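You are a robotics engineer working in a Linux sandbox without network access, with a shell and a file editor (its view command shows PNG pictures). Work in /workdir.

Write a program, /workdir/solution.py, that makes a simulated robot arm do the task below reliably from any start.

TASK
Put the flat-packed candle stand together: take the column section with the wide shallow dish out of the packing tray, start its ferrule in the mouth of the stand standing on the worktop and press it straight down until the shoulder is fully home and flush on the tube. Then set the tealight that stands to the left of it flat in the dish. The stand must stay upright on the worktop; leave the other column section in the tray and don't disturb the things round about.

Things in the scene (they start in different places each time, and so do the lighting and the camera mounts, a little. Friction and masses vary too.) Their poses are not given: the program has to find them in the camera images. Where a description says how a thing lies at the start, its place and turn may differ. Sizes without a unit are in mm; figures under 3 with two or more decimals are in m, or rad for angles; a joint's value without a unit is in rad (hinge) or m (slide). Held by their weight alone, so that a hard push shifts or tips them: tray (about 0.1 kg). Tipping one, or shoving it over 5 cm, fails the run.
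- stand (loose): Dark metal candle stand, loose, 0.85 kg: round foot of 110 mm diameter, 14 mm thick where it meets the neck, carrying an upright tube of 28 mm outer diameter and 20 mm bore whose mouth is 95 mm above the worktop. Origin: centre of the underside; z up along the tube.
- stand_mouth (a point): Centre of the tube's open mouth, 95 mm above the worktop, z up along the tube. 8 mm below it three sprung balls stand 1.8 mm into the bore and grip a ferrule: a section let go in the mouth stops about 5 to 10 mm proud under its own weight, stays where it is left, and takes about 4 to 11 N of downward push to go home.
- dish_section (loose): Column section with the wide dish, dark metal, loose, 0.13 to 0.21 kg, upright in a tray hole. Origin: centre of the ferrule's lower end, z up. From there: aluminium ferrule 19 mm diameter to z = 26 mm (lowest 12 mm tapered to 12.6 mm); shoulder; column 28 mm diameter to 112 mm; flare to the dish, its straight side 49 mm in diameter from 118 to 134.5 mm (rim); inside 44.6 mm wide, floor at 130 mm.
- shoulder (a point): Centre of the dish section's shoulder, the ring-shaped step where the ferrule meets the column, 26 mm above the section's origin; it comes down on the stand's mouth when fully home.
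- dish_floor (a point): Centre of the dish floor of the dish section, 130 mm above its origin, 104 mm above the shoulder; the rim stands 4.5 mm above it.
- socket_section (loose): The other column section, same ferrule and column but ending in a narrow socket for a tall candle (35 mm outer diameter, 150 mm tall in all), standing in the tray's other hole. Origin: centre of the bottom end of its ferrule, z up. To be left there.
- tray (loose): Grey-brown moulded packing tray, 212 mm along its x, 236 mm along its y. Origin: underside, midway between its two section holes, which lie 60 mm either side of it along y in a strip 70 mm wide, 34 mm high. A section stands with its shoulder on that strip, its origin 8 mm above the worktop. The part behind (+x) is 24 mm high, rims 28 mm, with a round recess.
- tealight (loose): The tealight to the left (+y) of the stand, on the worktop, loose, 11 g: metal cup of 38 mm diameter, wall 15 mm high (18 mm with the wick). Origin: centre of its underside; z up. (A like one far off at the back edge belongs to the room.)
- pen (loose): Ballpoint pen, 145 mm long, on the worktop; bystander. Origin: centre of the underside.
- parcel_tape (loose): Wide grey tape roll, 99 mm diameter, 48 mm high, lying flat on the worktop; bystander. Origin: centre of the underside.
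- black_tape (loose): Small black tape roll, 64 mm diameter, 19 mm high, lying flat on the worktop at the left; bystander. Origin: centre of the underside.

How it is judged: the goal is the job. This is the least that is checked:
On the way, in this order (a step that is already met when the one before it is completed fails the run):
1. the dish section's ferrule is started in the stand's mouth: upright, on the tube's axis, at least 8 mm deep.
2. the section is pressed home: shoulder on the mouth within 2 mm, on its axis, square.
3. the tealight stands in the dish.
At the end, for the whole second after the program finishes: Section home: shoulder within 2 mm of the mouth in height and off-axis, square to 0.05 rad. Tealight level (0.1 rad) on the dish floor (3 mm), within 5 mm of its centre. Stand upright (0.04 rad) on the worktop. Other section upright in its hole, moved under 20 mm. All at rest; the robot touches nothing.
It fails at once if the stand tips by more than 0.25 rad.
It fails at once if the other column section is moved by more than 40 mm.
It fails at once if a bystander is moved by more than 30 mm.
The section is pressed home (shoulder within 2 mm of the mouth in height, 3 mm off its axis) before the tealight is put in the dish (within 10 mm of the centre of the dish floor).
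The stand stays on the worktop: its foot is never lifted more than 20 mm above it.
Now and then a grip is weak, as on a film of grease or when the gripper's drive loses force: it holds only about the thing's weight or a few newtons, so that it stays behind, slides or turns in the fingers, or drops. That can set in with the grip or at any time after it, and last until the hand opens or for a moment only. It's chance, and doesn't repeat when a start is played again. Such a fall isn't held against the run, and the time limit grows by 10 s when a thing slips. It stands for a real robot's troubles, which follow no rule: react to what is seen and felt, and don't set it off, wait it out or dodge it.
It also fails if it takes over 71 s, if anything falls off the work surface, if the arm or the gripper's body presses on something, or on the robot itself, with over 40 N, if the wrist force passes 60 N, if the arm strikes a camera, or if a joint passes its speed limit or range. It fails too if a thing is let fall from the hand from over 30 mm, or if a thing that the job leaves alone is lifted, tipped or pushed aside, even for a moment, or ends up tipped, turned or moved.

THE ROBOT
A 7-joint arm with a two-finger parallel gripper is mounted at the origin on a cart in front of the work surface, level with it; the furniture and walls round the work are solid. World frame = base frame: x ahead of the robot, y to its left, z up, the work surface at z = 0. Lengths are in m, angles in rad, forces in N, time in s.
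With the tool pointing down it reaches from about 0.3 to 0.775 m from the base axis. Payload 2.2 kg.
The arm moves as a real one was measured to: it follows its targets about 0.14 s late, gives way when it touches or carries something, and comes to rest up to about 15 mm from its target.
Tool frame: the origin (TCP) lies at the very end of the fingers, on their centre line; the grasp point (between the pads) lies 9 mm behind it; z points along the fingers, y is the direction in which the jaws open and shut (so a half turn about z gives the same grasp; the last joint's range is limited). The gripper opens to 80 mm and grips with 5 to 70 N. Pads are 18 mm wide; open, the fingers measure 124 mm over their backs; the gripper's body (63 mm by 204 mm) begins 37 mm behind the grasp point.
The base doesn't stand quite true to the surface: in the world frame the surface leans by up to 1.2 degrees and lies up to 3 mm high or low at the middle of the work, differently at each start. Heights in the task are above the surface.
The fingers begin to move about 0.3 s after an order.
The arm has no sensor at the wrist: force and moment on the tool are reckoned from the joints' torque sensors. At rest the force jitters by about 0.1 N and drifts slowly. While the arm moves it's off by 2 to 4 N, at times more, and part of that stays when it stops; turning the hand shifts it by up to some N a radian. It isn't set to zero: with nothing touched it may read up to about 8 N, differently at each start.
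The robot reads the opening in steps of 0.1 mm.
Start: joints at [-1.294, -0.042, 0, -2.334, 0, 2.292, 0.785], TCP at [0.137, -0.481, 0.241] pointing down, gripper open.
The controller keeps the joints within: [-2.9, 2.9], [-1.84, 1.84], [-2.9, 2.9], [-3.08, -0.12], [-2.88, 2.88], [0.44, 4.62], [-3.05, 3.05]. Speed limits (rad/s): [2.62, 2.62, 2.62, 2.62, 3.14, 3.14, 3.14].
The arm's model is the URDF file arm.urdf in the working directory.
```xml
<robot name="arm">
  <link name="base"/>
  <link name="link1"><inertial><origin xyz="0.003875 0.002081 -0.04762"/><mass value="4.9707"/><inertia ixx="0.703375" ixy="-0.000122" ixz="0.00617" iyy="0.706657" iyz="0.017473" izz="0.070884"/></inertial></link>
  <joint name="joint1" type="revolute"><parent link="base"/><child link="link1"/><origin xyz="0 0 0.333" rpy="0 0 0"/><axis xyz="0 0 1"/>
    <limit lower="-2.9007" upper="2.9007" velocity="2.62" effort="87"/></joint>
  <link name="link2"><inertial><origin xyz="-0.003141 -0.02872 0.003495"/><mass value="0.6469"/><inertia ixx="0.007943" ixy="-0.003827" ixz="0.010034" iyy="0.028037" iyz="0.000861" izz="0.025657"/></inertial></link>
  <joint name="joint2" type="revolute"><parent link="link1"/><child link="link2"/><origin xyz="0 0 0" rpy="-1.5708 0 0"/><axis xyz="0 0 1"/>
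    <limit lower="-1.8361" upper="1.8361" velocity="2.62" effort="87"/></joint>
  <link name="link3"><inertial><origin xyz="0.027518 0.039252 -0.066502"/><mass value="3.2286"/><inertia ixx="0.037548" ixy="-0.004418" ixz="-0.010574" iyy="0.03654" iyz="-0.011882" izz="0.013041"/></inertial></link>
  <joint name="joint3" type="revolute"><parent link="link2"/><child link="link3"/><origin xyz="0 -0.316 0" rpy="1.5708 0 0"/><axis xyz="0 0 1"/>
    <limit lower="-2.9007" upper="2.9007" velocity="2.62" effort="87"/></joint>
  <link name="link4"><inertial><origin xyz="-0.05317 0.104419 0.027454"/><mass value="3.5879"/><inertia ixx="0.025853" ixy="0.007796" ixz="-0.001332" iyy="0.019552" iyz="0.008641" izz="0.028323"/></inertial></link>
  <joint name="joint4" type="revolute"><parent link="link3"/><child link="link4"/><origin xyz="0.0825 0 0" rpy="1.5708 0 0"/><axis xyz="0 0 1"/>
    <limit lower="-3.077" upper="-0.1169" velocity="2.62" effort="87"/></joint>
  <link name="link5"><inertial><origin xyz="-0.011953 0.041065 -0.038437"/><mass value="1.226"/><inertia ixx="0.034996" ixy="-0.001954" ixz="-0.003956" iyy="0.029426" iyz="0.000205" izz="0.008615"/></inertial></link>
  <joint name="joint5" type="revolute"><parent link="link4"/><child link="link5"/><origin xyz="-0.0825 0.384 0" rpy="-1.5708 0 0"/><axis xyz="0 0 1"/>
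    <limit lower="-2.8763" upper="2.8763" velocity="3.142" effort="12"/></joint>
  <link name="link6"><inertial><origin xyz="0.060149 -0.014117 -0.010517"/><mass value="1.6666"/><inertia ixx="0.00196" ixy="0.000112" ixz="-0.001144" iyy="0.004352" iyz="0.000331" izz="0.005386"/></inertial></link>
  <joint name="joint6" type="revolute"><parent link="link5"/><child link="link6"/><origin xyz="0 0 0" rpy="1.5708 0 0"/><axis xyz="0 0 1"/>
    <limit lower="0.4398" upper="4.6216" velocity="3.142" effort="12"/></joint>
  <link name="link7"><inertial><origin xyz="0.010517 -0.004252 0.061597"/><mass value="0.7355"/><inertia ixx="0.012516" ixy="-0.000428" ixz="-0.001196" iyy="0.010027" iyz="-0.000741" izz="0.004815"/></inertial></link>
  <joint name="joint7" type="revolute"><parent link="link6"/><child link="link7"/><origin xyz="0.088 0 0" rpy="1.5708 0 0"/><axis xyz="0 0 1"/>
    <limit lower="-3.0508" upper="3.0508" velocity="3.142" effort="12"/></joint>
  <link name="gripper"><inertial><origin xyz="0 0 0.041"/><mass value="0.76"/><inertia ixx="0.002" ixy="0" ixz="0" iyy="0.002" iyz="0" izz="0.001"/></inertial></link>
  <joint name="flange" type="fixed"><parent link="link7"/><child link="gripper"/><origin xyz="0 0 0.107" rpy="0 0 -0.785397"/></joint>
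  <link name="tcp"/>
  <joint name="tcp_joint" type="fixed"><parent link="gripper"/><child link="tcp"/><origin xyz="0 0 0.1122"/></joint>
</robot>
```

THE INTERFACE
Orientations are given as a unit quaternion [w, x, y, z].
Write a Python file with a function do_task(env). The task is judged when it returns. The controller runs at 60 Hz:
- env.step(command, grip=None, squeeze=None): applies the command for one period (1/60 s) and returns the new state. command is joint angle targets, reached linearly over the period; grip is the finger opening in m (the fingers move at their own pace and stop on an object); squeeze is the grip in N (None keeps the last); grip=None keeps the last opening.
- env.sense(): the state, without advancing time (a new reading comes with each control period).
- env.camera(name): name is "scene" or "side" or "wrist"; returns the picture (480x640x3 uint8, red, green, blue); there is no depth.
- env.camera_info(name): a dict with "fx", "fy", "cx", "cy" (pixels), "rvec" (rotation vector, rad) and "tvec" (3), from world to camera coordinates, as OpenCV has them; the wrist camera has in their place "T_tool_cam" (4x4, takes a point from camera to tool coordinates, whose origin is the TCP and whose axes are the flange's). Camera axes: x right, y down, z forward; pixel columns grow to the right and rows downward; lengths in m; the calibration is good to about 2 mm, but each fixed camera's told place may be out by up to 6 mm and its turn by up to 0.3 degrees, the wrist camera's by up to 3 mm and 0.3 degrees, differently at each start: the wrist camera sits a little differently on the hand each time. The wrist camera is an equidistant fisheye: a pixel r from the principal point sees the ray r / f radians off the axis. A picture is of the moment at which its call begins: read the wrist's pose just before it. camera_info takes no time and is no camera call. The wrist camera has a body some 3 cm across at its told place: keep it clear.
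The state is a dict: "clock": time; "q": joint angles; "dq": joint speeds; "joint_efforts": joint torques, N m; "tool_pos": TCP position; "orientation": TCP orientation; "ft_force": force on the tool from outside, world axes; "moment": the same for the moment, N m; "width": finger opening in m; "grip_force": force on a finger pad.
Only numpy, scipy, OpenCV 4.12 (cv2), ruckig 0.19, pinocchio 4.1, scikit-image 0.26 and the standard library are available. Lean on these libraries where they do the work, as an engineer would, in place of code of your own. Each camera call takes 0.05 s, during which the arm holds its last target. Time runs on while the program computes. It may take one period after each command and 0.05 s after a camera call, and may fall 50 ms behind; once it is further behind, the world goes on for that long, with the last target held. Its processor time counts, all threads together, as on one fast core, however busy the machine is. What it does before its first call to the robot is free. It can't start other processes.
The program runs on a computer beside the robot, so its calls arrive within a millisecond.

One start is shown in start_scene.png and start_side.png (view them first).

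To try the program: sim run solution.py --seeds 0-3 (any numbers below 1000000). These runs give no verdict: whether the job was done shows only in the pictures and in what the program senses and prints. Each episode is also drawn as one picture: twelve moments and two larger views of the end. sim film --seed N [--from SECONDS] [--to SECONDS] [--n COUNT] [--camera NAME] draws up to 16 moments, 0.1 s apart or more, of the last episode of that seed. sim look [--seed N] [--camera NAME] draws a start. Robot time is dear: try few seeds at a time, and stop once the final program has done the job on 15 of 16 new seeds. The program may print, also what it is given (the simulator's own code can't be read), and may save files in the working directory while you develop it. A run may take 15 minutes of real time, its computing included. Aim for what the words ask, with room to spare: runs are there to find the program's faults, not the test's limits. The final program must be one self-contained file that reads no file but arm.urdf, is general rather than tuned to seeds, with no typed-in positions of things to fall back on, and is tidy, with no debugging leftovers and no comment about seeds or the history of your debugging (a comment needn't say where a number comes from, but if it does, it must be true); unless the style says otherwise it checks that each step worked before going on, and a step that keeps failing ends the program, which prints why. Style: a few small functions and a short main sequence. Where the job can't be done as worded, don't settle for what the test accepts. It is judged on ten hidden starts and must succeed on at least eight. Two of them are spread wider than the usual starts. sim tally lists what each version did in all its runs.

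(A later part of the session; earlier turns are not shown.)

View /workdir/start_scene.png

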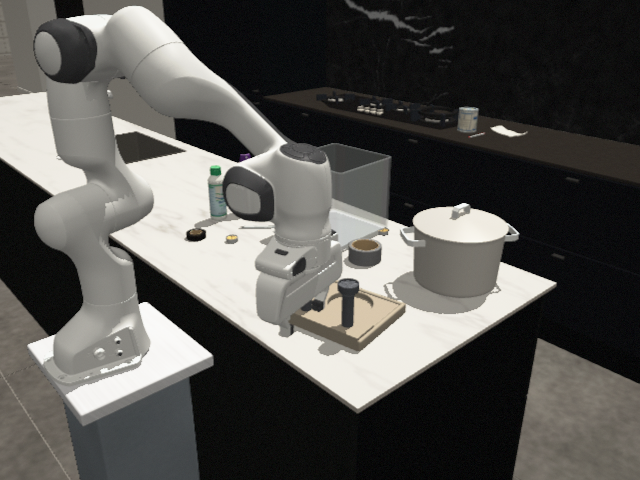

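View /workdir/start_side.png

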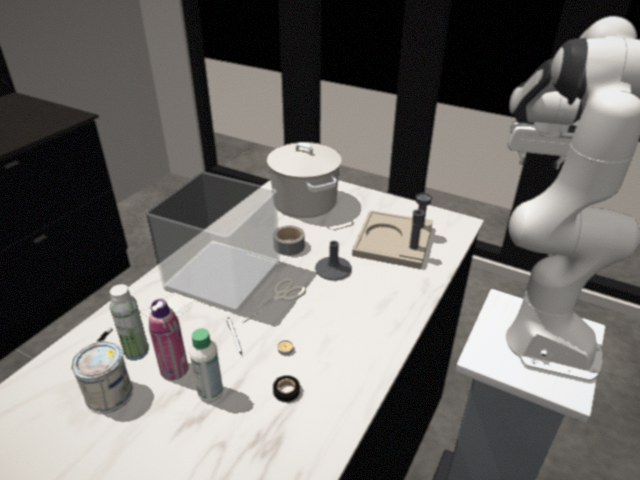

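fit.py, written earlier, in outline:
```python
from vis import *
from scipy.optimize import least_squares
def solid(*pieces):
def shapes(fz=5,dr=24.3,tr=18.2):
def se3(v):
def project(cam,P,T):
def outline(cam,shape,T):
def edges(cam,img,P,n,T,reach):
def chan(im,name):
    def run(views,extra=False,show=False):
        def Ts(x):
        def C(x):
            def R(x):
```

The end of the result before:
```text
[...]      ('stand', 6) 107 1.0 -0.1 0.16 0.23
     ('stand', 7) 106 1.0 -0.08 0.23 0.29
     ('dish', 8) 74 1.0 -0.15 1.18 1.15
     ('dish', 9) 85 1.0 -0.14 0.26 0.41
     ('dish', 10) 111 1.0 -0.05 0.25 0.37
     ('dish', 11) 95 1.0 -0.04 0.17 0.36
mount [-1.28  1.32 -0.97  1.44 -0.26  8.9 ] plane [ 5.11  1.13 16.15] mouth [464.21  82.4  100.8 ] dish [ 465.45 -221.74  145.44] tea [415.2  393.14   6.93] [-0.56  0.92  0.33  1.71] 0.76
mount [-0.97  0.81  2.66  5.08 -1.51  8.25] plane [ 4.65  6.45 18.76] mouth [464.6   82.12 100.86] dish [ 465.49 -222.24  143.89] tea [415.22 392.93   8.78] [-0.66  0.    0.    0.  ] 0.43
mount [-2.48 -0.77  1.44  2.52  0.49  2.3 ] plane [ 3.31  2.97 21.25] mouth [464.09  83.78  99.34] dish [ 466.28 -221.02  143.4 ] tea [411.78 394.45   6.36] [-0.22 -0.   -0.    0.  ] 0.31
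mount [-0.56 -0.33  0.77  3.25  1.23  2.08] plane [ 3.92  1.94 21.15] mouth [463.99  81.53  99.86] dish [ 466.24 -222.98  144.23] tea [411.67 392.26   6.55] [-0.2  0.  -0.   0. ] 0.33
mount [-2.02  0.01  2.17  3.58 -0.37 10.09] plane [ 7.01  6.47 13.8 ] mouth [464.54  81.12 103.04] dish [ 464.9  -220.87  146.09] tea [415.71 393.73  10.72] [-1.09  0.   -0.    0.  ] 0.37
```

```bash
cd /workdir; cat > fit2.py <<'E'
from fit import *
import glob,copy
np.set_printoptions(precision=2,suppress=True,linewidth=200)
rows=[]
for f in sorted(glob.glob('data/p4*')):
    info,_,shots,o=pickle.load(open(f,'rb'));cam=Cam(info['wrist']);S=shapes();z0=dict(stand=0,dish=.008,tea=0);row=[]
    for n,k in [('stand',2),('stand',5),('stand',7),('dish',8),('dish',10),('dish',11)]:
        T0=np.linalg.inv(toolT(shots[k][1])@cam.mount)@se3([*o[n][0][1],z0[n],0,0,0]);x=np.zeros(6);im=chan(shots[k][2],n)
        for reach in(12,5,2.5,2):
            P,nn=outline(cam,S[n],T0@se3(x));P,nn,u,_=edges(cam,im,P,nn,T0@se3(x),reach)
            R=lambda x:((project(cam,P,T0@se3(x))-u)*nn).sum(1)-.45
            x=least_squares(lambda x:np.r_[R(x),x/.02],x,loss='cauchy',f_scale=reach/5,x_scale=.001).x
        print(n,k,x*1000,np.median(abs(R(x))).round(2))
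        c=u.mean(0);h=int(abs(u-c).max())+12;c=np.round(c);Z=320/(2*h)
        v=cv2.resize(cv2.getRectSubPix(shots[k][2],(2*h,2*h),tuple(c+.5-1)),(320,320),interpolation=cv2.INTER_CUBIC)[...,::-1].copy()
        for a,b,r in zip(u,nn,R(x)):
            p=(a-c+h+.5)*Z;cv2.line(v,tuple(p.astype(int)),tuple((p-b*r*12).astype(int)),(0,0,255))
        row.append(v)
    rows.append(np.hstack(row))
cv2.imwrite('m.png',np.vstack(rows))
E
OMP_NUM_THREADS=1 OPENBLAS_NUM_THREADS=1 python3 fit2.py
```

View /workdir/m.png

```text
stand 2 [ 2.3  -1.3  -0.52 -6.45 -6.82 -1.06] 0.15
stand 5 [ 1.35  0.   -2.02  0.21  0.04 -0.52] 0.14
stand 7 [ 0.44 -0.98 -1.93  5.    2.18 -0.54] 0.12
dish 8 [-1.1  -5.89 -7.52  0.24 -0.15 -0.35] 0.21
dish 10 [ -4.02  -4.48 -13.32  17.63   9.05   1.69] 0.46
dish 11 [-2.9  -4.65 -9.37 15.03  7.7   0.82] 0.23
stand 2 [  2.99  -1.9    1.9  -26.14   4.16   0.68] 0.14
stand 5 [ 1.26 -1.73  1.11  0.06 -0.21  0.63] 0.14
stand 7 [-0.03 -2.56  1.87 -4.3  12.85 -0.82] 0.13
dish 8 [-0.18  0.97  3.88 -0.11 -0.01 -0.01] 0.17
dish 10 [-3.89 -0.4   3.39 -2.87 20.   -1.77] 0.22
dish 11 [-3.1  -0.47  4.9  -3.55 22.81 -1.42] 0.15
stand 2 [ 5.89 -3.54  9.99  2.08 25.4   0.21] 0.06
stand 5 [ 2.35 -1.12  6.35 -0.23  0.02  0.59] 0.15
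stand 7 [ 2.67 -1.11  7.31  1.81 23.79  0.63] 0.1
dish 8 [-0.58  3.43  6.01 -0.9  -0.19 -0.06] 0.23
dish 10 [-3.22  3.06  5.98  4.74 25.41  1.16] 0.23
dish 11 [-2.77  3.02  6.07  3.81 24.46  0.96] 0.16
```

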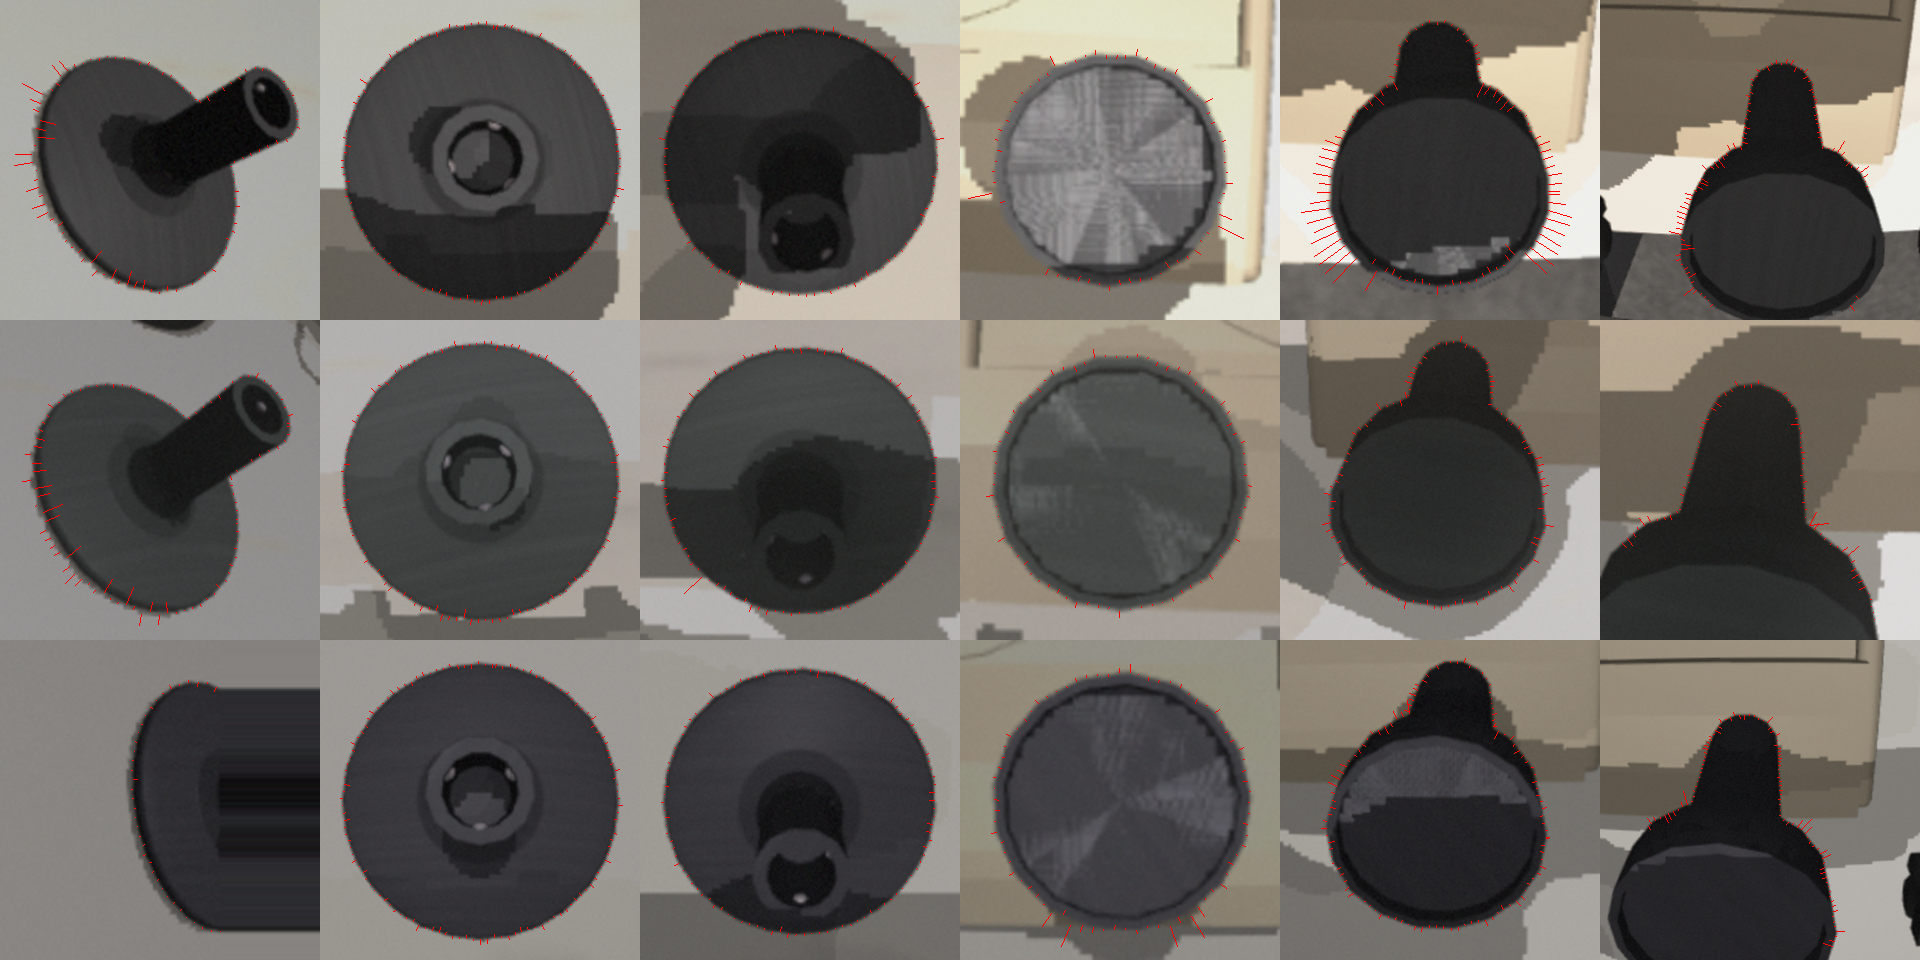

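```bash
cd /workdir; cat > fit3.py <<'E'
from fit import *
import glob,copy,sys
from scipy.optimize import approx_fprime
np.set_printoptions(precision=2,suppress=True,linewidth=220)
def proj(cam,P,T,z):
    p=P@T[:3,:3].T+T[:3,3];r=np.hypot(p[...,0],p[...,1])+1e-12;th=np.arctan2(r,p[...,2])
    return cam.c+z[1:3]+cam.f*(1+z[0])*p[...,:2]*(th*(1+z[3]*th*th)/r)[...,None]
for f in sorted(glob.glob('data/p4*')):
    info,_,shots,o=pickle.load(open(f,'rb'));cam=Cam(info['wrist']);S=shapes();names=['stand','dish','tea'];z0=dict(stand=0,dish=.008,tea=0)
    views=[(n,k) for k in (1,) for n in names]+[('tea',2),('tea',3),('stand',2),('stand',4),('stand',5),('stand',6),('stand',7),('dish',8),('dish',9),('dish',10),('dish',11)]
    # edges from free per-view fits
    E=[]
    for n,k in views:
        T0=np.linalg.inv(toolT(shots[k][1])@cam.mount)@se3([*o[n][0][1],z0[n],0,0,0]);x=np.zeros(6);im=chan(shots[k][2],n)
        for reach in(14,8,5,3,2):
            P,nn=outline(cam,S[n],T0@se3(x));P,nn,u,_=edges(cam,im,P,nn,T0@se3(x),reach)
            R=lambda x:((project(cam,P,T0@se3(x))-u)*nn).sum(1)-.45
            x=least_squares(lambda x:np.r_[R(x),x/.02],x,loss='soft_l1',f_scale=reach/5,x_scale=.001).x
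        ok=abs(R(x))<.8;E.append((P[ok],nn[ok],u[ok]))
    print(f, 'tool_pos vs fk',max(np.linalg.norm(fk(np.array(s[1]['q'])).translation-s[1]['tool_pos']) for s in shots))
    for tag,si,sj,sc in[('base',0,0,0),('intr',1,0,0),('joff',0,1,0),('flex',0,0,1),('all',1,1,1)]:
        x0=np.r_[np.zeros(9),np.concatenate([o[n][0][1] for n in names]),-.45,-.45,-.45,np.zeros(4+7+7)]
        sig=np.r_[[.003]*3,[.005]*3,.003,.015,.015,[.02]*6,.5,.5,.5,np.array([.02,5,5,.05])*si,[.005*sj]*7,np.array([1,1,1,1,3,3,3])*3e-4*sc]
        GG={k:pin.computeGeneralizedGravity(MODEL,DATA,np.array(shots[k][1]['q'])).copy() for _,k in views}
        def R(x):
            m=cam.mount@se3(x[:6]);W=se3([.5,0,x[6],x[7],x[8],0]);out=[]
            for (n,k),(P,nn,u) in zip(views,E):
                i=names.index(n);T=np.linalg.inv(fk(shots[k][1]['q']+x[22:29]-x[29:36]*GG[k]).homogeneous@m)@W@se3([x[9+2*i]-.5,x[10+2*i],z0[n],0,0,0])
                out.append(((proj(cam,P,T,x[18:22])-u)*nn).sum(1)+x[15+i])
            return out
        y=least_squares(lambda y:np.r_[np.concatenate(R(x0+y*sig))/.7,y],np.zeros(len(x0)),method='lm').x;x=x0+y*sig
        print(tag,np.concatenate(R(x)).std().round(3),'mount',x[:6]*1e3,'plane',x[6:9]*1e3,'b',x[15:18],'intr',x[18:22]*[100,1,1,100],'j',x[22:29]*1e3,'fl',x[29:]*1e4);print('      ',np.array([np.sqrt(np.mean(r**2)) for r in R(x)]))
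E
OMP_NUM_THREADS=1 OPENBLAS_NUM_THREADS=1 python3 fit3.py
```

```text
data/p4_12.pkl tool_pos vs fk 4.878973469251593e-06
base 4.12 mount [-0.42  1.53  5.12  4.06 -7.7   7.38] plane [-6.78 37.3  39.34] b [ 0.02  2.13 -1.89] intr [0. 0. 0. 0.] j [0. 0. 0. 0. 0. 0. 0.] fl [0. 0. 0. 0. 0. 0. 0.]
       [ 1.36  3.32  1.47  0.74  1.16  2.03  1.28  1.75  0.44  1.21 24.46  2.8   2.5   2.09]
intr 4.101 mount [-0.85  2.01  0.9   7.39 22.7   8.42] plane [-6.74 34.06 40.55] b [ 0.01  2.32 -1.7 ] intr [ 1.38 10.8  -0.7  -0.17] j [0. 0. 0. 0. 0. 0. 0.] fl [0. 0. 0. 0. 0. 0. 0.]
       [ 1.14  3.91  1.37  0.55  0.99  1.8   1.27  1.72  0.47  1.21 24.21  2.91  2.54  2.21]
joff 4.061 mount [  0.9    3.8    0.77   8.96 -11.22   2.28] plane [-3.54 42.26 43.  ] b [ 0.2   2.48 -2.09] intr [0. 0. 0. 0.] j [ -4.73  32.73   6.41  41.36   1.39 -12.05   6.26] fl [0. 0. 0. 0. 0. 0. 0.]
       [ 1.09  3.08  2.16  1.37  1.54  2.29  1.39  1.58  0.75  1.12 23.81  2.78  2.63  2.26]
flex 3.917 mount [  3.17  -1.53   5.76  -1.23 -17.81  11.9 ] plane [ 1.77 36.7  42.95] b [ 0.6   2.37 -1.98] intr [0. 0. 0. 0.] j [0. 0. 0. 0. 0. 0. 0.] fl [  0.     0.01  22.53 -16.39  85.51  71.95   0.39]
       [ 1.16  3.44  2.06  1.76  1.52  2.31  0.51  1.15  0.87  1.03 23.02  2.55  2.4   2.35]
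all 3.692 mount [  4.62  -4.81  -4.84 -20.12  11.46   7.8 ] plane [-26.28  56.31  92.08] b [-0.58  2.6  -3.02] intr [ 5.96 13.24  4.71 -1.7 ] j [ -4.82  71.5   11.32  -8.28   5.16 -26.21   4.26] fl [  0.    -1.7   33.67 -31.11 142.36 -27.63   0.15]
       [ 0.51  3.87  2.49  1.36  1.81  1.59  0.65  0.88  0.53  0.63 21.54  2.61  2.5   2.53]
data/p4_13.pkl tool_pos vs fk 4.8789475779792236e-06
base 0.886 mount [-0.57  3.2  -2.99  6.01 -0.74  8.08] plane [ 5.69 -4.11  9.66] b [-0.34 -0.26 -1.04] intr [0. 0. 0. 0.] j [0. 0. 0. 0. 0. 0. 0.] fl [0. 0. 0. 0. 0. 0. 0.]
       [0.4  0.5  0.85 0.58 0.61 0.92 0.19 0.61 1.13 0.53 0.96 2.19 0.56 0.5 ]
intr 0.848 mount [-0.93  3.31 -5.5  -2.23  7.31  9.78] plane [ 5.57 -6.02 11.7 ] b [-0.27 -0.04 -0.9 ] intr [0.64 2.58 3.28 0.48] j [0. 0. 0. 0. 0. 0. 0.] fl [0. 0. 0. 0. 0. 0. 0.]
       [0.45 0.8  0.69 0.49 0.52 0.78 0.18 0.57 1.13 0.59 0.75 2.16 0.51 0.37]
joff 0.675 mount [-0.9   1.05 -4.47  0.28  0.25  5.07] plane [10.49 -6.39  1.75] b [ 0.12  0.32 -0.74] intr [0. 0. 0. 0.] j [-0.42 -3.73  4.8   9.04  3.36  3.49  4.48] fl [0. 0. 0. 0. 0. 0. 0.]
       [0.33 0.69 0.66 0.42 0.5  0.46 0.33 0.26 0.85 0.27 0.52 1.86 0.4  0.44]
flex 0.72 mount [-0.7   0.83 -3.82 -0.33 -0.37  8.86] plane [ 7.32 -5.76  7.37] b [ 0.15  0.21 -0.8 ] intr [0. 0. 0. 0.] j [0. 0. 0. 0. 0. 0. 0.] fl [  0.    -0.48  -9.7   -2.5  -19.99 -15.85  -0.27]
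       [0.43 0.54 0.47 0.6  0.54 0.53 0.39 0.38 0.96 0.36 0.47 1.89 0.48 0.52]
all 0.668 mount [-0.59  0.63 -4.26 -3.73  2.9   5.89] plane [11.24 -5.88  1.65] b [ 0.08  0.3  -0.8 ] intr [ 0.14  1.41  1.08 -0.37] j [-0.63 -7.68  5.67  5.36  3.37  4.12  4.41] fl [ 0.    0.39  0.74 -1.27 -2.31  3.49 -0.28]
       [0.37 0.68 0.68 0.44 0.52 0.41 0.38 0.27 0.82 0.29 0.52 1.82 0.4  0.45]
data/p4_14.pkl tool_pos vs fk 4.8789570037867346e-06
base 0.656 mount [-0.73  1.4   2.65  6.76 -2.94  9.76] plane [ 5.08  5.63 18.47] b [-0.91 -0.69 -1.41] intr [0. 0. 0. 0.] j [0. 0. 0. 0. 0. 0. 0.] fl [0. 0. 0. 0. 0. 0. 0.]
       [0.78 1.07 0.85 0.62 0.64 1.5  0.43 0.34 0.29 0.27 1.28 0.5  0.47 0.51]
intr 0.505 mount [-1.4   1.15  0.53 -2.9  -5.08  8.83] plane [ 4.77  1.74 18.7 ] b [-0.25 -0.25 -0.88] intr [-0.28 -1.66  3.21  3.16] j [0. 0. 0. 0. 0. 0. 0.] fl [0. 0. 0. 0. 0. 0. 0.]
       [0.49 0.82 1.26 0.43 0.4  0.82 0.43 0.21 0.24 0.34 0.99 0.46 0.44 0.31]
joff 0.327 mount [-0.95 -0.15  1.7   3.26 -2.05  2.63] plane [ 7.32  2.59 10.59] b [-0.26 -0.22 -0.89] intr [0. 0. 0. 0.] j [-0.95 -3.75  6.24  3.13  1.61  3.6   2.98] fl [0. 0. 0. 0. 0. 0. 0.]
       [0.29 0.41 0.94 0.42 0.39 0.57 0.19 0.22 0.26 0.22 0.31 0.33 0.32 0.31]
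flex 0.406 mount [-0.83 -0.97  2.36  0.9  -2.29  6.77] plane [ 6.72  2.05 13.13] b [-0.31 -0.22 -0.8 ] intr [0. 0. 0. 0.] j [0. 0. 0. 0. 0. 0. 0.] fl [  0.    -1.3  -13.32  -2.07  -5.54 -16.27  -0.08]
       [0.33 0.95 0.5  0.34 0.34 0.71 0.26 0.34 0.27 0.24 0.44 0.38 0.45 0.37]
all 0.284 mount [-1.01 -0.56  4.69 -2.29 -1.69  2.67] plane [ 6.56  2.4  10.51] b [-0.02 -0.19 -0.71] intr [-1.28 -0.    1.71  1.62] j [-0.6   0.04  6.3   2.82  2.07  2.79  2.9 ] fl [ 0.   -1.58 -2.32  0.    0.2  -7.39 -0.04]
       [0.24 0.25 0.7  0.28 0.31 0.49 0.17 0.21 0.26 0.19 0.28 0.32 0.31 0.33]
```

```bash
cd /workdir; cat > fit4.py <<'E'
from fit import *
import glob,copy,sys
np.set_printoptions(precision=2,suppress=True,linewidth=220)
ALL=[]
for f in sorted(glob.glob('data/p4*')):
    info,_,shots,o=pickle.load(open(f,'rb'));cam=Cam(info['wrist']);S=shapes();names=['stand','dish','tea'];z0=dict(stand=0,dish=.008,tea=0)
    views=[(n,k) for k in (1,) for n in names]+[('tea',2),('tea',3),('stand',2),('stand',4),('stand',5),('stand',6),('stand',7),('dish',8),('dish',9),('dish',10),('dish',11)]
    print(f)
    for tag,si,sj,sc in[('base',0,0,0),('intr',1,0,0),('flex',0,0,1),('all',1,1,1),('joff',0,1,0)]:
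        x0=np.r_[np.zeros(9),np.concatenate([o[n][0][1] for n in names]),-.3,-.3,-.8,np.zeros(3+7+7)]
        sig=np.r_[[.003]*3,[.005]*3,.003,.015,.015,[.02]*6,.5,.5,.5,np.array([.02,5,5])*si,[.005*sj]*7,np.array([1,1,1,1,3,3,3])*3e-4*sc]
        GG={k:pin.computeGeneralizedGravity(MODEL,DATA,np.array(shots[k][1]['q'])).copy() for _,k in views}
        def C(x):
            c=copy.copy(cam);c.f=cam.f*(1+x[18]);c.c=cam.c+x[19:21];return c
        def Ts(x):
            m=cam.mount@se3(x[:6]);W=se3([.5,0,x[6],x[7],x[8],0])
            return [np.linalg.inv(fk(shots[k][1]['q']+x[21:28]-x[28:35]*GG[k]).homogeneous@m)@W@se3([x[9+2*names.index(n)]-.5,x[10+2*names.index(n)],z0[n],0,0,0]) for n,k in views]
        def R(x):
            c=C(x);return [((project(c,P,T)-u)*nn).sum(1)+x[15+names.index(v[0])] for (P,nn,u,_),T,v in zip(E,Ts(x),views)]
        y=np.zeros(len(x0));imgs=[chan(shots[k][2],n) for n,k in views]
        for reach in(14,10,6,4,3,2,2):
            x=x0+y*sig;E=[edges(C(x),im,*outline(C(x),S[n],T),T,reach) for (n,k),T,im in zip(views,Ts(x),imgs)]
            w=1/np.sqrt(1+(np.concatenate(R(x))/(reach/3))**2)/(reach/3)
            y=least_squares(lambda y:np.r_[np.concatenate(R(x0+y*sig))*w,y],y,method='lm',max_nfev=2).x
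        x=x0+y*sig
        print(tag,np.abs(np.concatenate(R(x))).mean().round(3),'mount',x[:6]*1e3,'plane',x[6:9]*1e3,'b',x[15:18],'intr',x[18:21]*[100,1,1],'j',x[21:28]*1e3,'fl',x[28:]*1e4);print('      ',np.array([np.abs(r).mean() for r in R(x)]))
    ALL.append((cam,shots,views,E,x))
pickle.dump(ALL,open('data/ba.pkl','wb'))
E
OMP_NUM_THREADS=1 OPENBLAS_NUM_THREADS=1 python3 fit4.py
```

```text
data/p4_12.pkl
base 0.425 mount [-1.28  4.36 -1.64  4.55 -0.99  2.12] plane [ 0.58 16.84  0.68] b [-0.44 -0.61 -1.06] intr [0. 0. 0.] j [0. 0. 0. 0. 0. 0. 0.] fl [0. 0. 0. 0. 0. 0. 0.]
       [0.3  0.63 0.7  0.44 0.46 0.72 0.15 0.46 0.15 0.45 0.89 0.29 0.38 0.37]
intr 0.386 mount [-1.31  4.68 -4.57  2.04 -0.29  3.08] plane [ 0.31 14.27  0.81] b [-0.51 -0.51 -0.97] intr [1.11 0.27 1.43] j [0. 0. 0. 0. 0. 0. 0.] fl [0. 0. 0. 0. 0. 0. 0.]
       [0.28 0.93 0.64 0.3  0.41 0.45 0.14 0.46 0.16 0.45 0.77 0.27 0.38 0.33]
flex 0.353 mount [-1.74  3.3  -1.57  2.86  0.56  1.07] plane [ 1.1  10.75 -6.82] b [-0.11 -0.36 -0.67] intr [0. 0. 0.] j [0. 0. 0. 0. 0. 0. 0.] fl [  0.    -1.38  -3.19  -0.36 -22.94 -14.27   0.  ]
       [0.41 0.92 0.39 0.18 0.42 0.45 0.16 0.31 0.16 0.37 0.41 0.25 0.42 0.44]
all 0.277 mount [-1.13  2.46  1.25  0.01  1.93  1.03] plane [ 0.2  12.71 -6.85] b [-0.03 -0.34 -0.76] intr [-0.69  1.44  0.62] j [-0.57  2.01  6.24  1.89  3.07  5.38  0.14] fl [ 0.   -1.79  1.06  0.14  3.27 -0.56 -0.03]
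       [0.2  0.38 0.51 0.21 0.43 0.48 0.14 0.16 0.16 0.2  0.33 0.25 0.35 0.39]
joff 0.286 mount [-1.19  2.75 -1.31  1.26 -1.71  0.29] plane [ 1.   14.94 -4.35] b [-0.25 -0.3  -0.87] intr [0. 0. 0.] j [ 0.47 -2.48  6.04  1.06  2.94  3.7   0.66] fl [0. 0. 0. 0. 0. 0. 0.]
       [0.22 0.46 0.57 0.27 0.45 0.47 0.14 0.15 0.16 0.2  0.34 0.25 0.37 0.39]
data/p4_13.pkl
base 0.421 mount [-0.48  3.36 -2.98  6.62 -0.58  6.99] plane [ 5.47 -5.49 10.72] b [-0.31 -0.43 -1.05] intr [0. 0. 0.] j [0. 0. 0. 0. 0. 0. 0.] fl [0. 0. 0. 0. 0. 0. 0.]
       [0.35 0.51 0.62 0.39 0.41 0.7  0.15 0.53 0.18 0.45 0.87 0.34 0.34 0.3 ]
intr 0.408 mount [-0.71  3.58 -5.11  5.56 -0.74  7.13] plane [ 5.38 -7.2  11.05] b [-0.37 -0.35 -0.98] intr [ 0.77 -0.35  0.75] j [0. 0. 0. 0. 0. 0. 0.] fl [0. 0. 0. 0. 0. 0. 0.]
       [0.37 0.68 0.57 0.31 0.36 0.54 0.17 0.53 0.21 0.46 0.74 0.36 0.34 0.33]
flex 0.318 mount [-0.89  2.26 -3.22  4.08  0.66  7.47] plane [ 5.79 -7.88  4.81] b [-0.09 -0.23 -0.77] intr [0. 0. 0.] j [0. 0. 0. 0. 0. 0. 0.] fl [  0.    -0.83  -6.27   0.17 -19.24 -17.68   0.08]
       [0.33 0.61 0.37 0.31 0.36 0.52 0.17 0.31 0.18 0.29 0.19 0.31 0.33 0.39]
all 0.27 mount [-0.75  1.87 -1.73  4.36  1.89  4.12] plane [ 6.65 -6.77  2.63] b [-0.12 -0.25 -0.88] intr [-0.3   0.64 -0.22] j [ 0.75 -1.41  4.96  2.6   2.74  4.83  3.1 ] fl [ 0.   -0.79  0.53  0.84  2.04 -1.    0.01]
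       [0.2  0.49 0.55 0.27 0.35 0.5  0.14 0.19 0.15 0.18 0.22 0.32 0.28 0.33]
joff 0.277 mount [-0.74  1.72 -2.6   2.85  0.08  3.68] plane [ 6.88 -5.98  4.07] b [-0.21 -0.22 -0.91] intr [0. 0. 0.] j [ 0.54 -4.3   5.09  0.26  2.71  4.27  3.3 ] fl [0. 0. 0. 0. 0. 0. 0.]
       [0.27 0.46 0.55 0.29 0.37 0.48 0.15 0.18 0.16 0.2  0.21 0.33 0.29 0.33]
data/p4_14.pkl
base 0.387 mount [-1.22  1.12  1.31  5.56 -1.24  7.78] plane [ 4.77  3.57 19.15] b [-0.48 -0.37 -1.16] intr [0. 0. 0.] j [0. 0. 0. 0. 0. 0. 0.] fl [0. 0. 0. 0. 0. 0. 0.]
       [0.46 0.55 0.61 0.43 0.28 1.1  0.36 0.24 0.19 0.25 1.02 0.34 0.29 0.25]
intr 0.355 mount [-1.06  1.24 -2.78  2.41  3.17 10.9 ] plane [ 5.16  1.71 18.28] b [-0.71 -0.25 -1.07] intr [1.68 1.99 1.32] j [0. 0. 0. 0. 0. 0. 0.] fl [0. 0. 0. 0. 0. 0. 0.]
       [0.19 1.11 1.27 0.31 0.21 0.68 0.22 0.21 0.18 0.24 0.92 0.31 0.32 0.31]
flex 0.311 mount [-1.16 -0.66  2.1   1.73 -1.3   6.83] plane [ 6.58  0.81 12.18] b [-0.22 -0.16 -0.66] intr [0. 0. 0.] j [0. 0. 0. 0. 0. 0. 0.] fl [  0.    -1.66  -6.44  -1.33 -16.   -16.41  -0.03]
       [0.27 0.93 0.26 0.17 0.21 1.11 0.16 0.24 0.19 0.21 0.43 0.33 0.31 0.28]
all 0.249 mount [-0.76 -0.56  2.65 -3.24  1.47  3.87] plane [ 6.88  2.85 11.07] b [-0.21 -0.15 -0.93] intr [-0.25  1.55  2.15] j [ 0.17 -0.58  6.8   3.72  1.55  3.41  2.99] fl [ 0.   -0.81 -3.14 -0.52 -1.95 -1.56 -0.02]
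       [0.21 0.4  0.88 0.36 0.23 0.39 0.16 0.18 0.19 0.19 0.32 0.3  0.25 0.24]
joff 0.258 mount [-0.96 -0.17  1.71  3.26 -2.01  2.83] plane [ 7.05  3.01 11.18] b [-0.26 -0.18 -1.02] intr [0. 0. 0.] j [ 0.04 -3.15  6.52  3.28  1.6   3.57  3.16] fl [0. 0. 0. 0. 0. 0. 0.]
       [0.25 0.34 0.87 0.42 0.23 0.57 0.16 0.17 0.19 0.18 0.3  0.32 0.25 0.26]
```

```bash
cd /workdir; cat > fit5.py <<'E'
from fit import *
import copy
np.set_printoptions(precision=2,suppress=True,linewidth=220)
ALL=pickle.load(open('data/ba.pkl','rb'));names=['stand','dish','tea'];z0=dict(stand=0,dish=.008,tea=0)
PL=[MODEL.jointPlacements[i].homogeneous.copy() for i in range(1,8)];tail=MODEL.frames[TCP].placement.homogeneous
def FK(q,geo):
    T=np.eye(4)
    for i in range(7):T=T@PL[i]@(se3(geo[6*i:6*i+6]) if geo.any() else np.eye(4))@se3([0,0,0,0,0,q[i]])
    return T@tail
for tag,si,sc,sg in[('joff',0,0,0),('intr',1,0,0),('flex',0,1,0),('geo',0,0,1)]:
    # shared: bias3, intr3, joff7, flex7, shape5, geo42
    s0=np.r_[-.2,-.2,-.8,np.zeros(3+7+7+5+42)];ss=np.r_[.5,.5,.5,np.array([.02,5,5])*si,[.005]*7,np.array([1,1,1,1,3,3,3])*3e-4*sc,[.002]*5,np.tile([.001]*3+[.003]*2+[0],7)*sg]
    x0=np.r_[s0,np.concatenate([np.r_[np.zeros(9),a[4][9:15]] for a in ALL])];sig=np.r_[ss,np.tile(np.r_[[.002]*3,[.004]*3,.003,.015,.015,[.02]*6],3)];N=len(s0);act=sig>0
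    def R(X):
        out=[]
        for j,(cam,shots,views,E,_) in enumerate(ALL):
            x=X[N+15*j:];c=copy.copy(cam);c.f=cam.f*(1+X[3]);c.c=cam.c+X[4:6];m=cam.mount@se3(x[:6]);W=se3([.5,0,x[6],x[7],x[8],0])
            for (n,k),(P,nn,u,_) in zip(views,E):
                q=np.array(shots[k][1]['q']);i=names.index(n);P=P.copy()
                T=np.linalg.inv(FK(q+X[6:13]-X[13:20]*pin.computeGeneralizedGravity(MODEL,DATA,q),X[25:N])@m)@W@se3([x[9+2*i]-.5,x[10+2*i],z0[n],0,0,0])
                if n=='stand':P[abs(P[:,2]-.005)<.001,2]+=X[20];P[P[:,2]<.001,2]+=X[21]
                if n=='tea':P[:,2]+=X[22];P[:,:2]*=1+X[23]/.018
                if n=='dish':P[P[:,2]>.115,:2]*=1+X[24]/.0243
                out.append(((project(c,P,T)-u)*nn).sum(1)+X[i if i<2 else 0])
        return out
    def full(y):
        z=np.zeros(len(x0));z[act]=y;return x0+z*sig
    y=np.zeros(act.sum());w=1
    for it in range(3):
        y=least_squares(lambda y:np.r_[np.concatenate(R(full(y)))*w,y],y,method='lm',max_nfev=2).x;r=np.concatenate(R(full(y)));w=2/np.sqrt(1+(r/.5)**2)
    X=full(y);print(tag,abs(r).mean().round(3),'b',X[:2],'intr',X[3:6]*[100,1,1],'j',X[6:13]*1e3,'fl',X[13:20]*1e4,'shape',X[20:25]*1e3)
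    if sg:print(X[25:N].reshape(7,6)*1e3)
    print(np.c_[X[N:].reshape(3,15)[:,:9]*1e3,np.array([abs(r).mean() for r in R(X)]).reshape(3,-1)])
E
time OMP_NUM_THREADS=1 OPENBLAS_NUM_THREADS=1 python3 fit5.py
```

```text
joff 0.251 b [-0.35 -0.3 ] intr [0. 0. 0.] j [ 1.14 -1.16  5.3   0.14  2.75  4.34  2.97] fl [0. 0. 0. 0. 0. 0. 0.] shape [ 1.    0.47 -1.69 -0.26  0.1 ]
[[-1.43  2.27 -1.32 -0.3  -0.59 -2.12 -0.38 15.42 -0.96  0.16  0.34  0.22  0.21  0.29  0.4   0.14  0.16  0.16  0.17  0.35  0.27  0.37  0.37]
 [-0.72  1.4  -2.48  1.66 -0.02  3.08  5.07 -4.29  8.81  0.24  0.31  0.16  0.11  0.25  0.42  0.14  0.19  0.17  0.17  0.23  0.33  0.28  0.34]
 [-1.63 -0.55  1.68  1.47  0.28  2.06  4.4   3.29 13.57  0.18  0.2   0.18  0.18  0.12  1.48  0.14  0.19  0.19  0.15  0.32  0.3   0.25  0.3 ]]
intr 0.251 b [-0.35 -0.29] intr [0.01 0.1  0.27] j [ 1.22 -1.02  5.28  0.18  2.77  4.32  2.99] fl [0. 0. 0. 0. 0. 0. 0.] shape [ 1.01  0.52 -1.71 -0.26  0.1 ]
[[-1.42  2.27 -1.36 -1.04 -0.33 -2.01 -0.44 15.42 -0.83  0.16  0.35  0.23  0.21  0.29  0.4   0.14  0.16  0.16  0.17  0.35  0.27  0.37  0.38]
 [-0.71  1.42 -2.51  0.97  0.21  3.19  5.03 -4.21  9.    0.24  0.32  0.15  0.11  0.25  0.41  0.14  0.19  0.17  0.17  0.23  0.33  0.27  0.34]
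 [-1.63 -0.57  1.66  0.69  0.53  2.11  4.32  3.33 13.84  0.18  0.2   0.18  0.18  0.12  1.45  0.14  0.19  0.19  0.15  0.31  0.3   0.25  0.3 ]]
flex 0.249 b [-0.34 -0.29] intr [0. 0. 0.] j [ 1.26 -0.26  5.22  1.24  3.35  2.74  3.06] fl [ 0.   -0.07  3.02  0.19  8.72 -6.43 -0.03] shape [ 1.08  0.46 -1.81 -0.24  0.11]
[[-1.52  2.39 -1.73 -0.3  -0.33 -2.06 -0.15 15.24 -1.34  0.16  0.33  0.21  0.2   0.29  0.39  0.14  0.16  0.15  0.17  0.34  0.26  0.37  0.36]
 [-0.78  1.51 -2.86  1.69  0.16  3.36  5.27 -4.37  8.7   0.23  0.3   0.14  0.1   0.24  0.41  0.14  0.18  0.16  0.17  0.23  0.32  0.27  0.34]
 [-1.68 -0.44  1.36  1.55  0.43  2.07  4.57  3.22 13.63  0.18  0.2   0.19  0.17  0.12  1.55  0.14  0.18  0.18  0.15  0.32  0.3   0.24  0.3 ]]
geo 0.233 b [-0.14 -0.22] intr [0. 0. 0.] j [1.49 0.02 4.33 0.59 2.19 5.06 3.34] fl [0. 0. 0. 0. 0. 0. 0.] shape [ 0.84  0.73 -1.77 -0.3   0.16]
[[-0.02 -0.02 -0.35 -0.43  0.84  0.  ]
 [-0.71  0.35  0.04 -1.56 -0.53  0.  ]
 [ 0.33  0.04  0.98 -0.34 -0.92  0.  ]
 [ 0.33  0.98 -0.06 -0.11  1.51  0.  ]
 [-0.56  0.06  0.71 -1.97  1.21  0.  ]
 [ 0.41  0.71  0.06  0.65  0.79  0.  ]
 [ 0.05  0.06 -0.04  1.17  1.79  0.  ]]
[[-1.58  1.81 -0.59 -0.05  0.07 -1.99 -2.35 13.36 -1.79  0.15  0.32  0.12  0.2   0.28  0.37  0.14  0.15  0.15  0.16  0.31  0.26  0.35  0.38]
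 [-0.78  0.9  -1.64  1.84  0.41  2.99  2.94 -6.08  8.41  0.23  0.28  0.15  0.09  0.23  0.36  0.14  0.18  0.16  0.16  0.26  0.32  0.26  0.32]
 [-1.58 -1.01  2.66  2.03  0.33  2.76  2.58  1.97 13.18  0.15  0.2   0.22  0.15  0.14  0.96  0.14  0.16  0.17  0.14  0.3   0.3   0.23  0.29]]

real	0m19.391s
user	0m18.968s
sys	0m0.368s
```

```bash
cd /workdir; cat > fit6.py <<'E'
from fit import *
import glob
np.set_printoptions(precision=1,suppress=True,linewidth=220)
JO=np.array([0,-1.1,5.3,.2,2.8,4.3,3.0])*1e-3
S=dict(stand=solid([(55,.5),(55,6),(20,14)],[(14,14),(14,95)]),dish=solid([(14,26),(14,112)],[(14,112),(24.4,118),(24.4,134.5)]),tea=solid([(17.9,11.8)]))
for f in sorted(glob.glob('data/p4*')):
    info,_,shots,o=pickle.load(open(f,'rb'));cam=Cam(info['wrist']);names=['stand','dish','tea'];z0=dict(stand=0,dish=.008,tea=0)
    allv=[(n,k) for k in (1,) for n in names]+[('tea',2),('tea',3),('stand',4),('stand',5),('stand',6),('stand',7),('dish',8),('dish',9),('dish',10),('dish',11)]
    print(f);TT={k:fk(shots[k][1]['q']+JO).homogeneous for _,k in allv}
    for sub in[range(20),(1,4,9,10),(1,4,7,9,10),(1,4,8,10),(1,5,9,10),(1,4,5,10),(1,5,6,8,10),(1,4,8,9,10),(1,6,7,9,10),(1,4,10)]:
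        views=[v for v in allv if v[1] in sub]
        x0=np.r_[np.zeros(9),np.concatenate([o[n][0][1] for n in names])]
        sig=np.r_[[.002]*3,[.003]*3,.004,.012,.012,[.02]*6]
        def Ts(x):
            m=cam.mount@se3(x[:6]);W=se3([.5,0,x[6],x[7],x[8],0])
            return [np.linalg.inv(TT[k]@m)@W@se3([x[9+2*names.index(n)]-.5,x[10+2*names.index(n)],z0[n],0,0,0]) for n,k in views]
        def R(x):
            return [((project(cam,P,T)-u)*nn).sum(1)-.33 for (P,nn,u,_),T,v in zip(E,Ts(x),views)]
        y=np.zeros(len(x0));imgs=[chan(shots[k][2],n) for n,k in views]
        for reach in(14,8,4,2,2):
            x=x0+y*sig;E=[edges(cam,im,*outline(cam,S[n],T),T,reach) for (n,k),T,im in zip(views,Ts(x),imgs)]
            w=1/np.sqrt(1+(np.concatenate(R(x))/(reach/3))**2)/(reach/2)
            oo=least_squares(lambda y:np.r_[np.concatenate(R(x0+y*sig))*w,y],y,method='lm',max_nfev=2);y=oo.x
        x=x0+y*sig;sd=np.sqrt(np.diag(np.linalg.inv(oo.jac.T@oo.jac)))*sig
        W=se3([.5,0,x[6],x[7],x[8],0]);pt=lambda i,z:(W@[x[9+2*i]-.5,x[10+2*i],z,1])[:3]*1000
        print(f'{str(sub):18}',np.abs(np.concatenate(R(x))).mean().round(2),'mount',x[:6]*1e3,'pl',x[6:9]*1e3,pt(0,.095),pt(1,.14),pt(2,0),'sd',sd[[0,1,2,7,8]]*1e3)
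E
time OMP_NUM_THREADS=1 OPENBLAS_NUM_THREADS=1 python3 fit6.py
```

```text
data/p4_12.pkl
range(0, 20)       0.24 mount [-1.5  2.4 -1.3 -0.  -0.3 -2. ] pl [-0.5 15.8 -0.4] [552.9  -4.9  94.4] [ 371.1 -384.   133.4] [444.9 203.    2.7] sd [0.1 0.2 0.3 0.6 1.3]
(1, 4, 9, 10)      0.24 mount [-1.6  1.9 -0.4 -0.9  0.2 -1.8] pl [-1.7 15.6 -0. ] [553.   -5.   93.3] [ 371.1 -384.   132.3] [444.9 202.8   1.5] sd [0.2 0.7 1.4 1.5 2.3]
(1, 4, 7, 9, 10)   0.23 mount [-1.7  2.2 -1.2 -0.4  0.  -1.9] pl [-0.7 16.1 -1. ] [552.7  -4.9  94.3] [ 371.1 -383.9  133. ] [444.9 202.9   2.5] sd [0.2 0.6 1.1 1.3 2.2]
(1, 4, 8, 10)      0.24 mount [-1.8  2.  -0.8 -0.9  0.5 -2.1] pl [-1.1 15.6  0.9] [553.   -5.   93.8] [ 371.2 -383.9  133. ] [444.7 202.7   2.1] sd [0.6 1.  0.6 1.7 3. ]
(1, 5, 9, 10)      0.24 mount [-1.6  1.9 -0.2 -0.4 -0.1 -1.3] pl [-1.8 15.9 -0.6] [553.3  -4.9  93.2] [ 371.1 -384.   132. ] [445.4 203.    1.4] sd [0.2 0.6 1.4 1.3 2.3]
(1, 4, 5, 10)      0.22 mount [-1.3  2.  -0.2 -0.6 -0.1 -1.5] pl [-1.7 16.3 -0.2] [553.1  -5.1  93.3] [ 371.  -384.2  132. ] [445.1 202.7   1.6] sd [0.4 0.4 1.5 1.4 2.7]
(1, 5, 6, 8, 10)   0.22 mount [-1.7  2.2 -1.  -0.5  0.2 -2.1] pl [-0.8 15.9  0.3] [553.   -4.9  94.1] [ 371.2 -383.9  133.1] [444.8 202.8   2.4] sd [0.3 0.4 0.6 1.3 2.5]
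(1, 4, 8, 9, 10)   0.25 mount [-1.7  2.3 -1.  -0.4  0.4 -1.9] pl [-1.  15.4  0.1] [553.   -5.   93.9] [ 371.1 -384.   133.1] [444.8 202.8   2.1] sd [0.2 0.3 0.6 1.4 2.3]
(1, 6, 7, 9, 10)   0.23 mount [-1.7  2.2 -1.1 -0.1  0.3 -1.6] pl [-0.7 16.2 -1.2] [552.8  -5.1  94.3] [ 371.1 -384.   132.9] [445.1 202.7   2.5] sd [0.2 0.6 1.1 1.2 2.2]
(1, 4, 10)         0.26 mount [-1.5  1.9  0.1 -0.9  0.  -1.5] pl [-2.1 16.4 -0. ] [553.1  -5.2  92.9] [ 371.  -384.1  131.7] [445.  202.7   1.2] sd [0.6 1.1 1.6 1.9 3.2]
data/p4_13.pkl
range(0, 20)       0.22 mount [-0.8  1.5 -2.5  1.9  0.2  2.9] pl [ 5.2 -4.3  9.9] [631.4 -49.2  99.1] [ 489.1 -282.8  146.5] [500.  154.2   4.5] sd [0.2 0.2 0.3 0.7 1.2]
(1, 4, 9, 10)      0.24 mount [-0.8  0.5 -0.4 -0.   0.4  3. ] pl [ 3.  -4.2 10.5] [631.5 -49.4  96.8] [ 489.  -282.9  144.3] [499.8 153.7   2.4] sd [0.2 0.7 1.4 1.6 2.4]
(1, 4, 7, 9, 10)   0.23 mount [-0.8  0.8 -1.4  0.8  0.   3. ] pl [ 4.  -3.7  9. ] [631.3 -49.2  98. ] [ 489.  -282.8  145.2] [499.9 153.9   3.5] sd [0.2 0.6 1.1 1.4 2.2]
(1, 4, 8, 10)      0.22 mount [-1.3  0.5 -2.2 -0.4  1.1  0.8] pl [ 5.  -3.7 11.7] [631.3 -48.9  98.6] [ 489.7 -282.5  146.1] [499.1 153.9   4.4] sd [0.6 0.9 0.6 1.7 2.8]
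(1, 5, 9, 10)      0.25 mount [-0.8  1.  -1.4  0.7  0.6  2.5] pl [ 3.9 -4.7 10.7] [631.7 -49.2  97.7] [ 489.  -282.9  145.3] [499.6 153.7   3.1] sd [0.2 0.5 1.3 1.5 2.3]
(1, 4, 5, 10)      0.21 mount [-0.6  0.9 -1.5  0.7  0.5  2.5] pl [ 4.1 -4.3 10.4] [631.7 -49.3  97.9] [ 489.1 -283.   145.4] [499.7 153.6   3.4] sd [0.4 0.4 1.3 1.5 2.4]
(1, 5, 6, 8, 10)   0.21 mount [-0.9  1.  -2.5  0.9  0.8  1.5] pl [ 5.1 -4.1 10.8] [631.7 -49.2  98.9] [ 489.4 -282.9  146.4] [499.4 153.7   4.5] sd [0.3 0.4 0.5 1.4 2.3]
(1, 4, 8, 9, 10)   0.23 mount [-0.9  1.5 -2.4  1.4  0.8  2.1] pl [ 5.1 -4.4 10.3] [631.4 -49.4  99. ] [ 489.  -282.9  146.5] [499.4 153.6   4.4] sd [0.2 0.3 0.5 1.5 2.4]
(1, 6, 7, 9, 10)   0.24 mount [-0.8  0.9 -1.4  1.1  0.2  3.5] pl [ 4.  -3.7  8.9] [631.3 -49.2  98. ] [ 489.1 -282.8  145.2] [500.1 153.8   3.4] sd [0.2 0.6 1.1 1.4 2.1]
(1, 4, 10)         0.22 mount [-1.2 -0.  -0.5 -1.1  0.7  2.3] pl [ 3.1 -3.6 11.4] [631.3 -49.1  96.8] [ 489.4 -282.5  144.3] [499.5 153.9   2.6] sd [0.6 1.1 1.5 1.9 2.9]
data/p4_14.pkl
range(0, 20)       0.21 mount [-1.7 -0.5  1.6  1.7  0.5  2. ] pl [ 4.4  2.9 14.5] [466.   85.4 100.2] [ 468.3 -219.6  144.3] [413.9 397.5   6.8] sd [0.1 0.2 0.3 0.5 1.5]
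(1, 4, 9, 10)      0.2 mount [-1.7 -0.3  1.6  2.1  0.4  2. ] pl [ 4.5  2.7 14.4] [466.   85.5 100.2] [ 468.3 -219.6  144.3] [414.  398.1   6.8] sd [0.2 0.7 1.3 1.4 2.7]
(1, 4, 7, 9, 10)   0.19 mount [-1.7 -0.3  1.5  2.2  0.4  2. ] pl [ 4.6  2.6 14.1] [466.   85.5 100.3] [ 468.3 -219.6  144.5] [414.  398.2   6.8] sd [0.2 0.6 1.  1.  2.4]
(1, 4, 8, 10)      0.2 mount [-2.1 -0.6  1.7  1.4  0.8  1.3] pl [ 4.3  2.7 14.8] [465.7  85.6 100.1] [ 468.4 -219.3  144.2] [413.6 398.1   6.7] sd [0.7 0.8 0.6 1.4 3.1]
(1, 5, 9, 10)      0.21 mount [-1.7 -0.2  1.3  2.1  0.8  1.8] pl [ 4.5  1.6 14.4] [465.9  85.5 100.2] [ 468.3 -219.6  144.6] [413.8 398.3   6.4] sd [0.2 0.6 1.3 1.1 2.6]
(1, 4, 5, 10)      0.18 mount [-1.8 -0.3  1.2  2.1  0.6  1.7] pl [ 4.6  2.  14. ] [465.9  85.6 100.3] [ 468.3 -219.5  144.7] [413.9 398.4   6.6] sd [0.4 0.5 1.4 1.1 2.7]
(1, 5, 6, 8, 10)   0.21 mount [-1.6 -0.5  1.5  2.1  0.6  1.9] pl [ 4.4  2.1 13.8] [466.   85.4 100. ] [ 468.4 -219.7  144.4] [414.1 398.3   6.4] sd [0.3 0.3 0.5 0.9 2.7]
(1, 4, 8, 9, 10)   0.22 mount [-1.7 -0.4  1.7  2.   0.4  2. ] pl [ 4.4  2.8 14.4] [466.   85.4 100.1] [ 468.3 -219.6  144.3] [414.  398.    6.7] sd [0.2 0.2 0.5 1.3 2.6]
(1, 6, 7, 9, 10)   0.2 mount [-1.7 -0.2  1.4  2.4  0.6  2.3] pl [ 4.6  2.4 14.1] [466.   85.4 100.3] [ 468.3 -219.6  144.5] [414.3 398.1   6.8] sd [0.2 0.6 1.  0.9 2.4]
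(1, 4, 10)         0.18 mount [-2.1 -0.5  1.3  1.6  0.8  1. ] pl [ 4.7  2.7 14.7] [465.7  85.7 100.5] [ 468.4 -219.2  144.6] [413.5 398.2   7.1] sd [0.7 1.  1.5 1.5 3.1]

real	0m6.623s
user	0m6.199s
sys	0m0.273s
```

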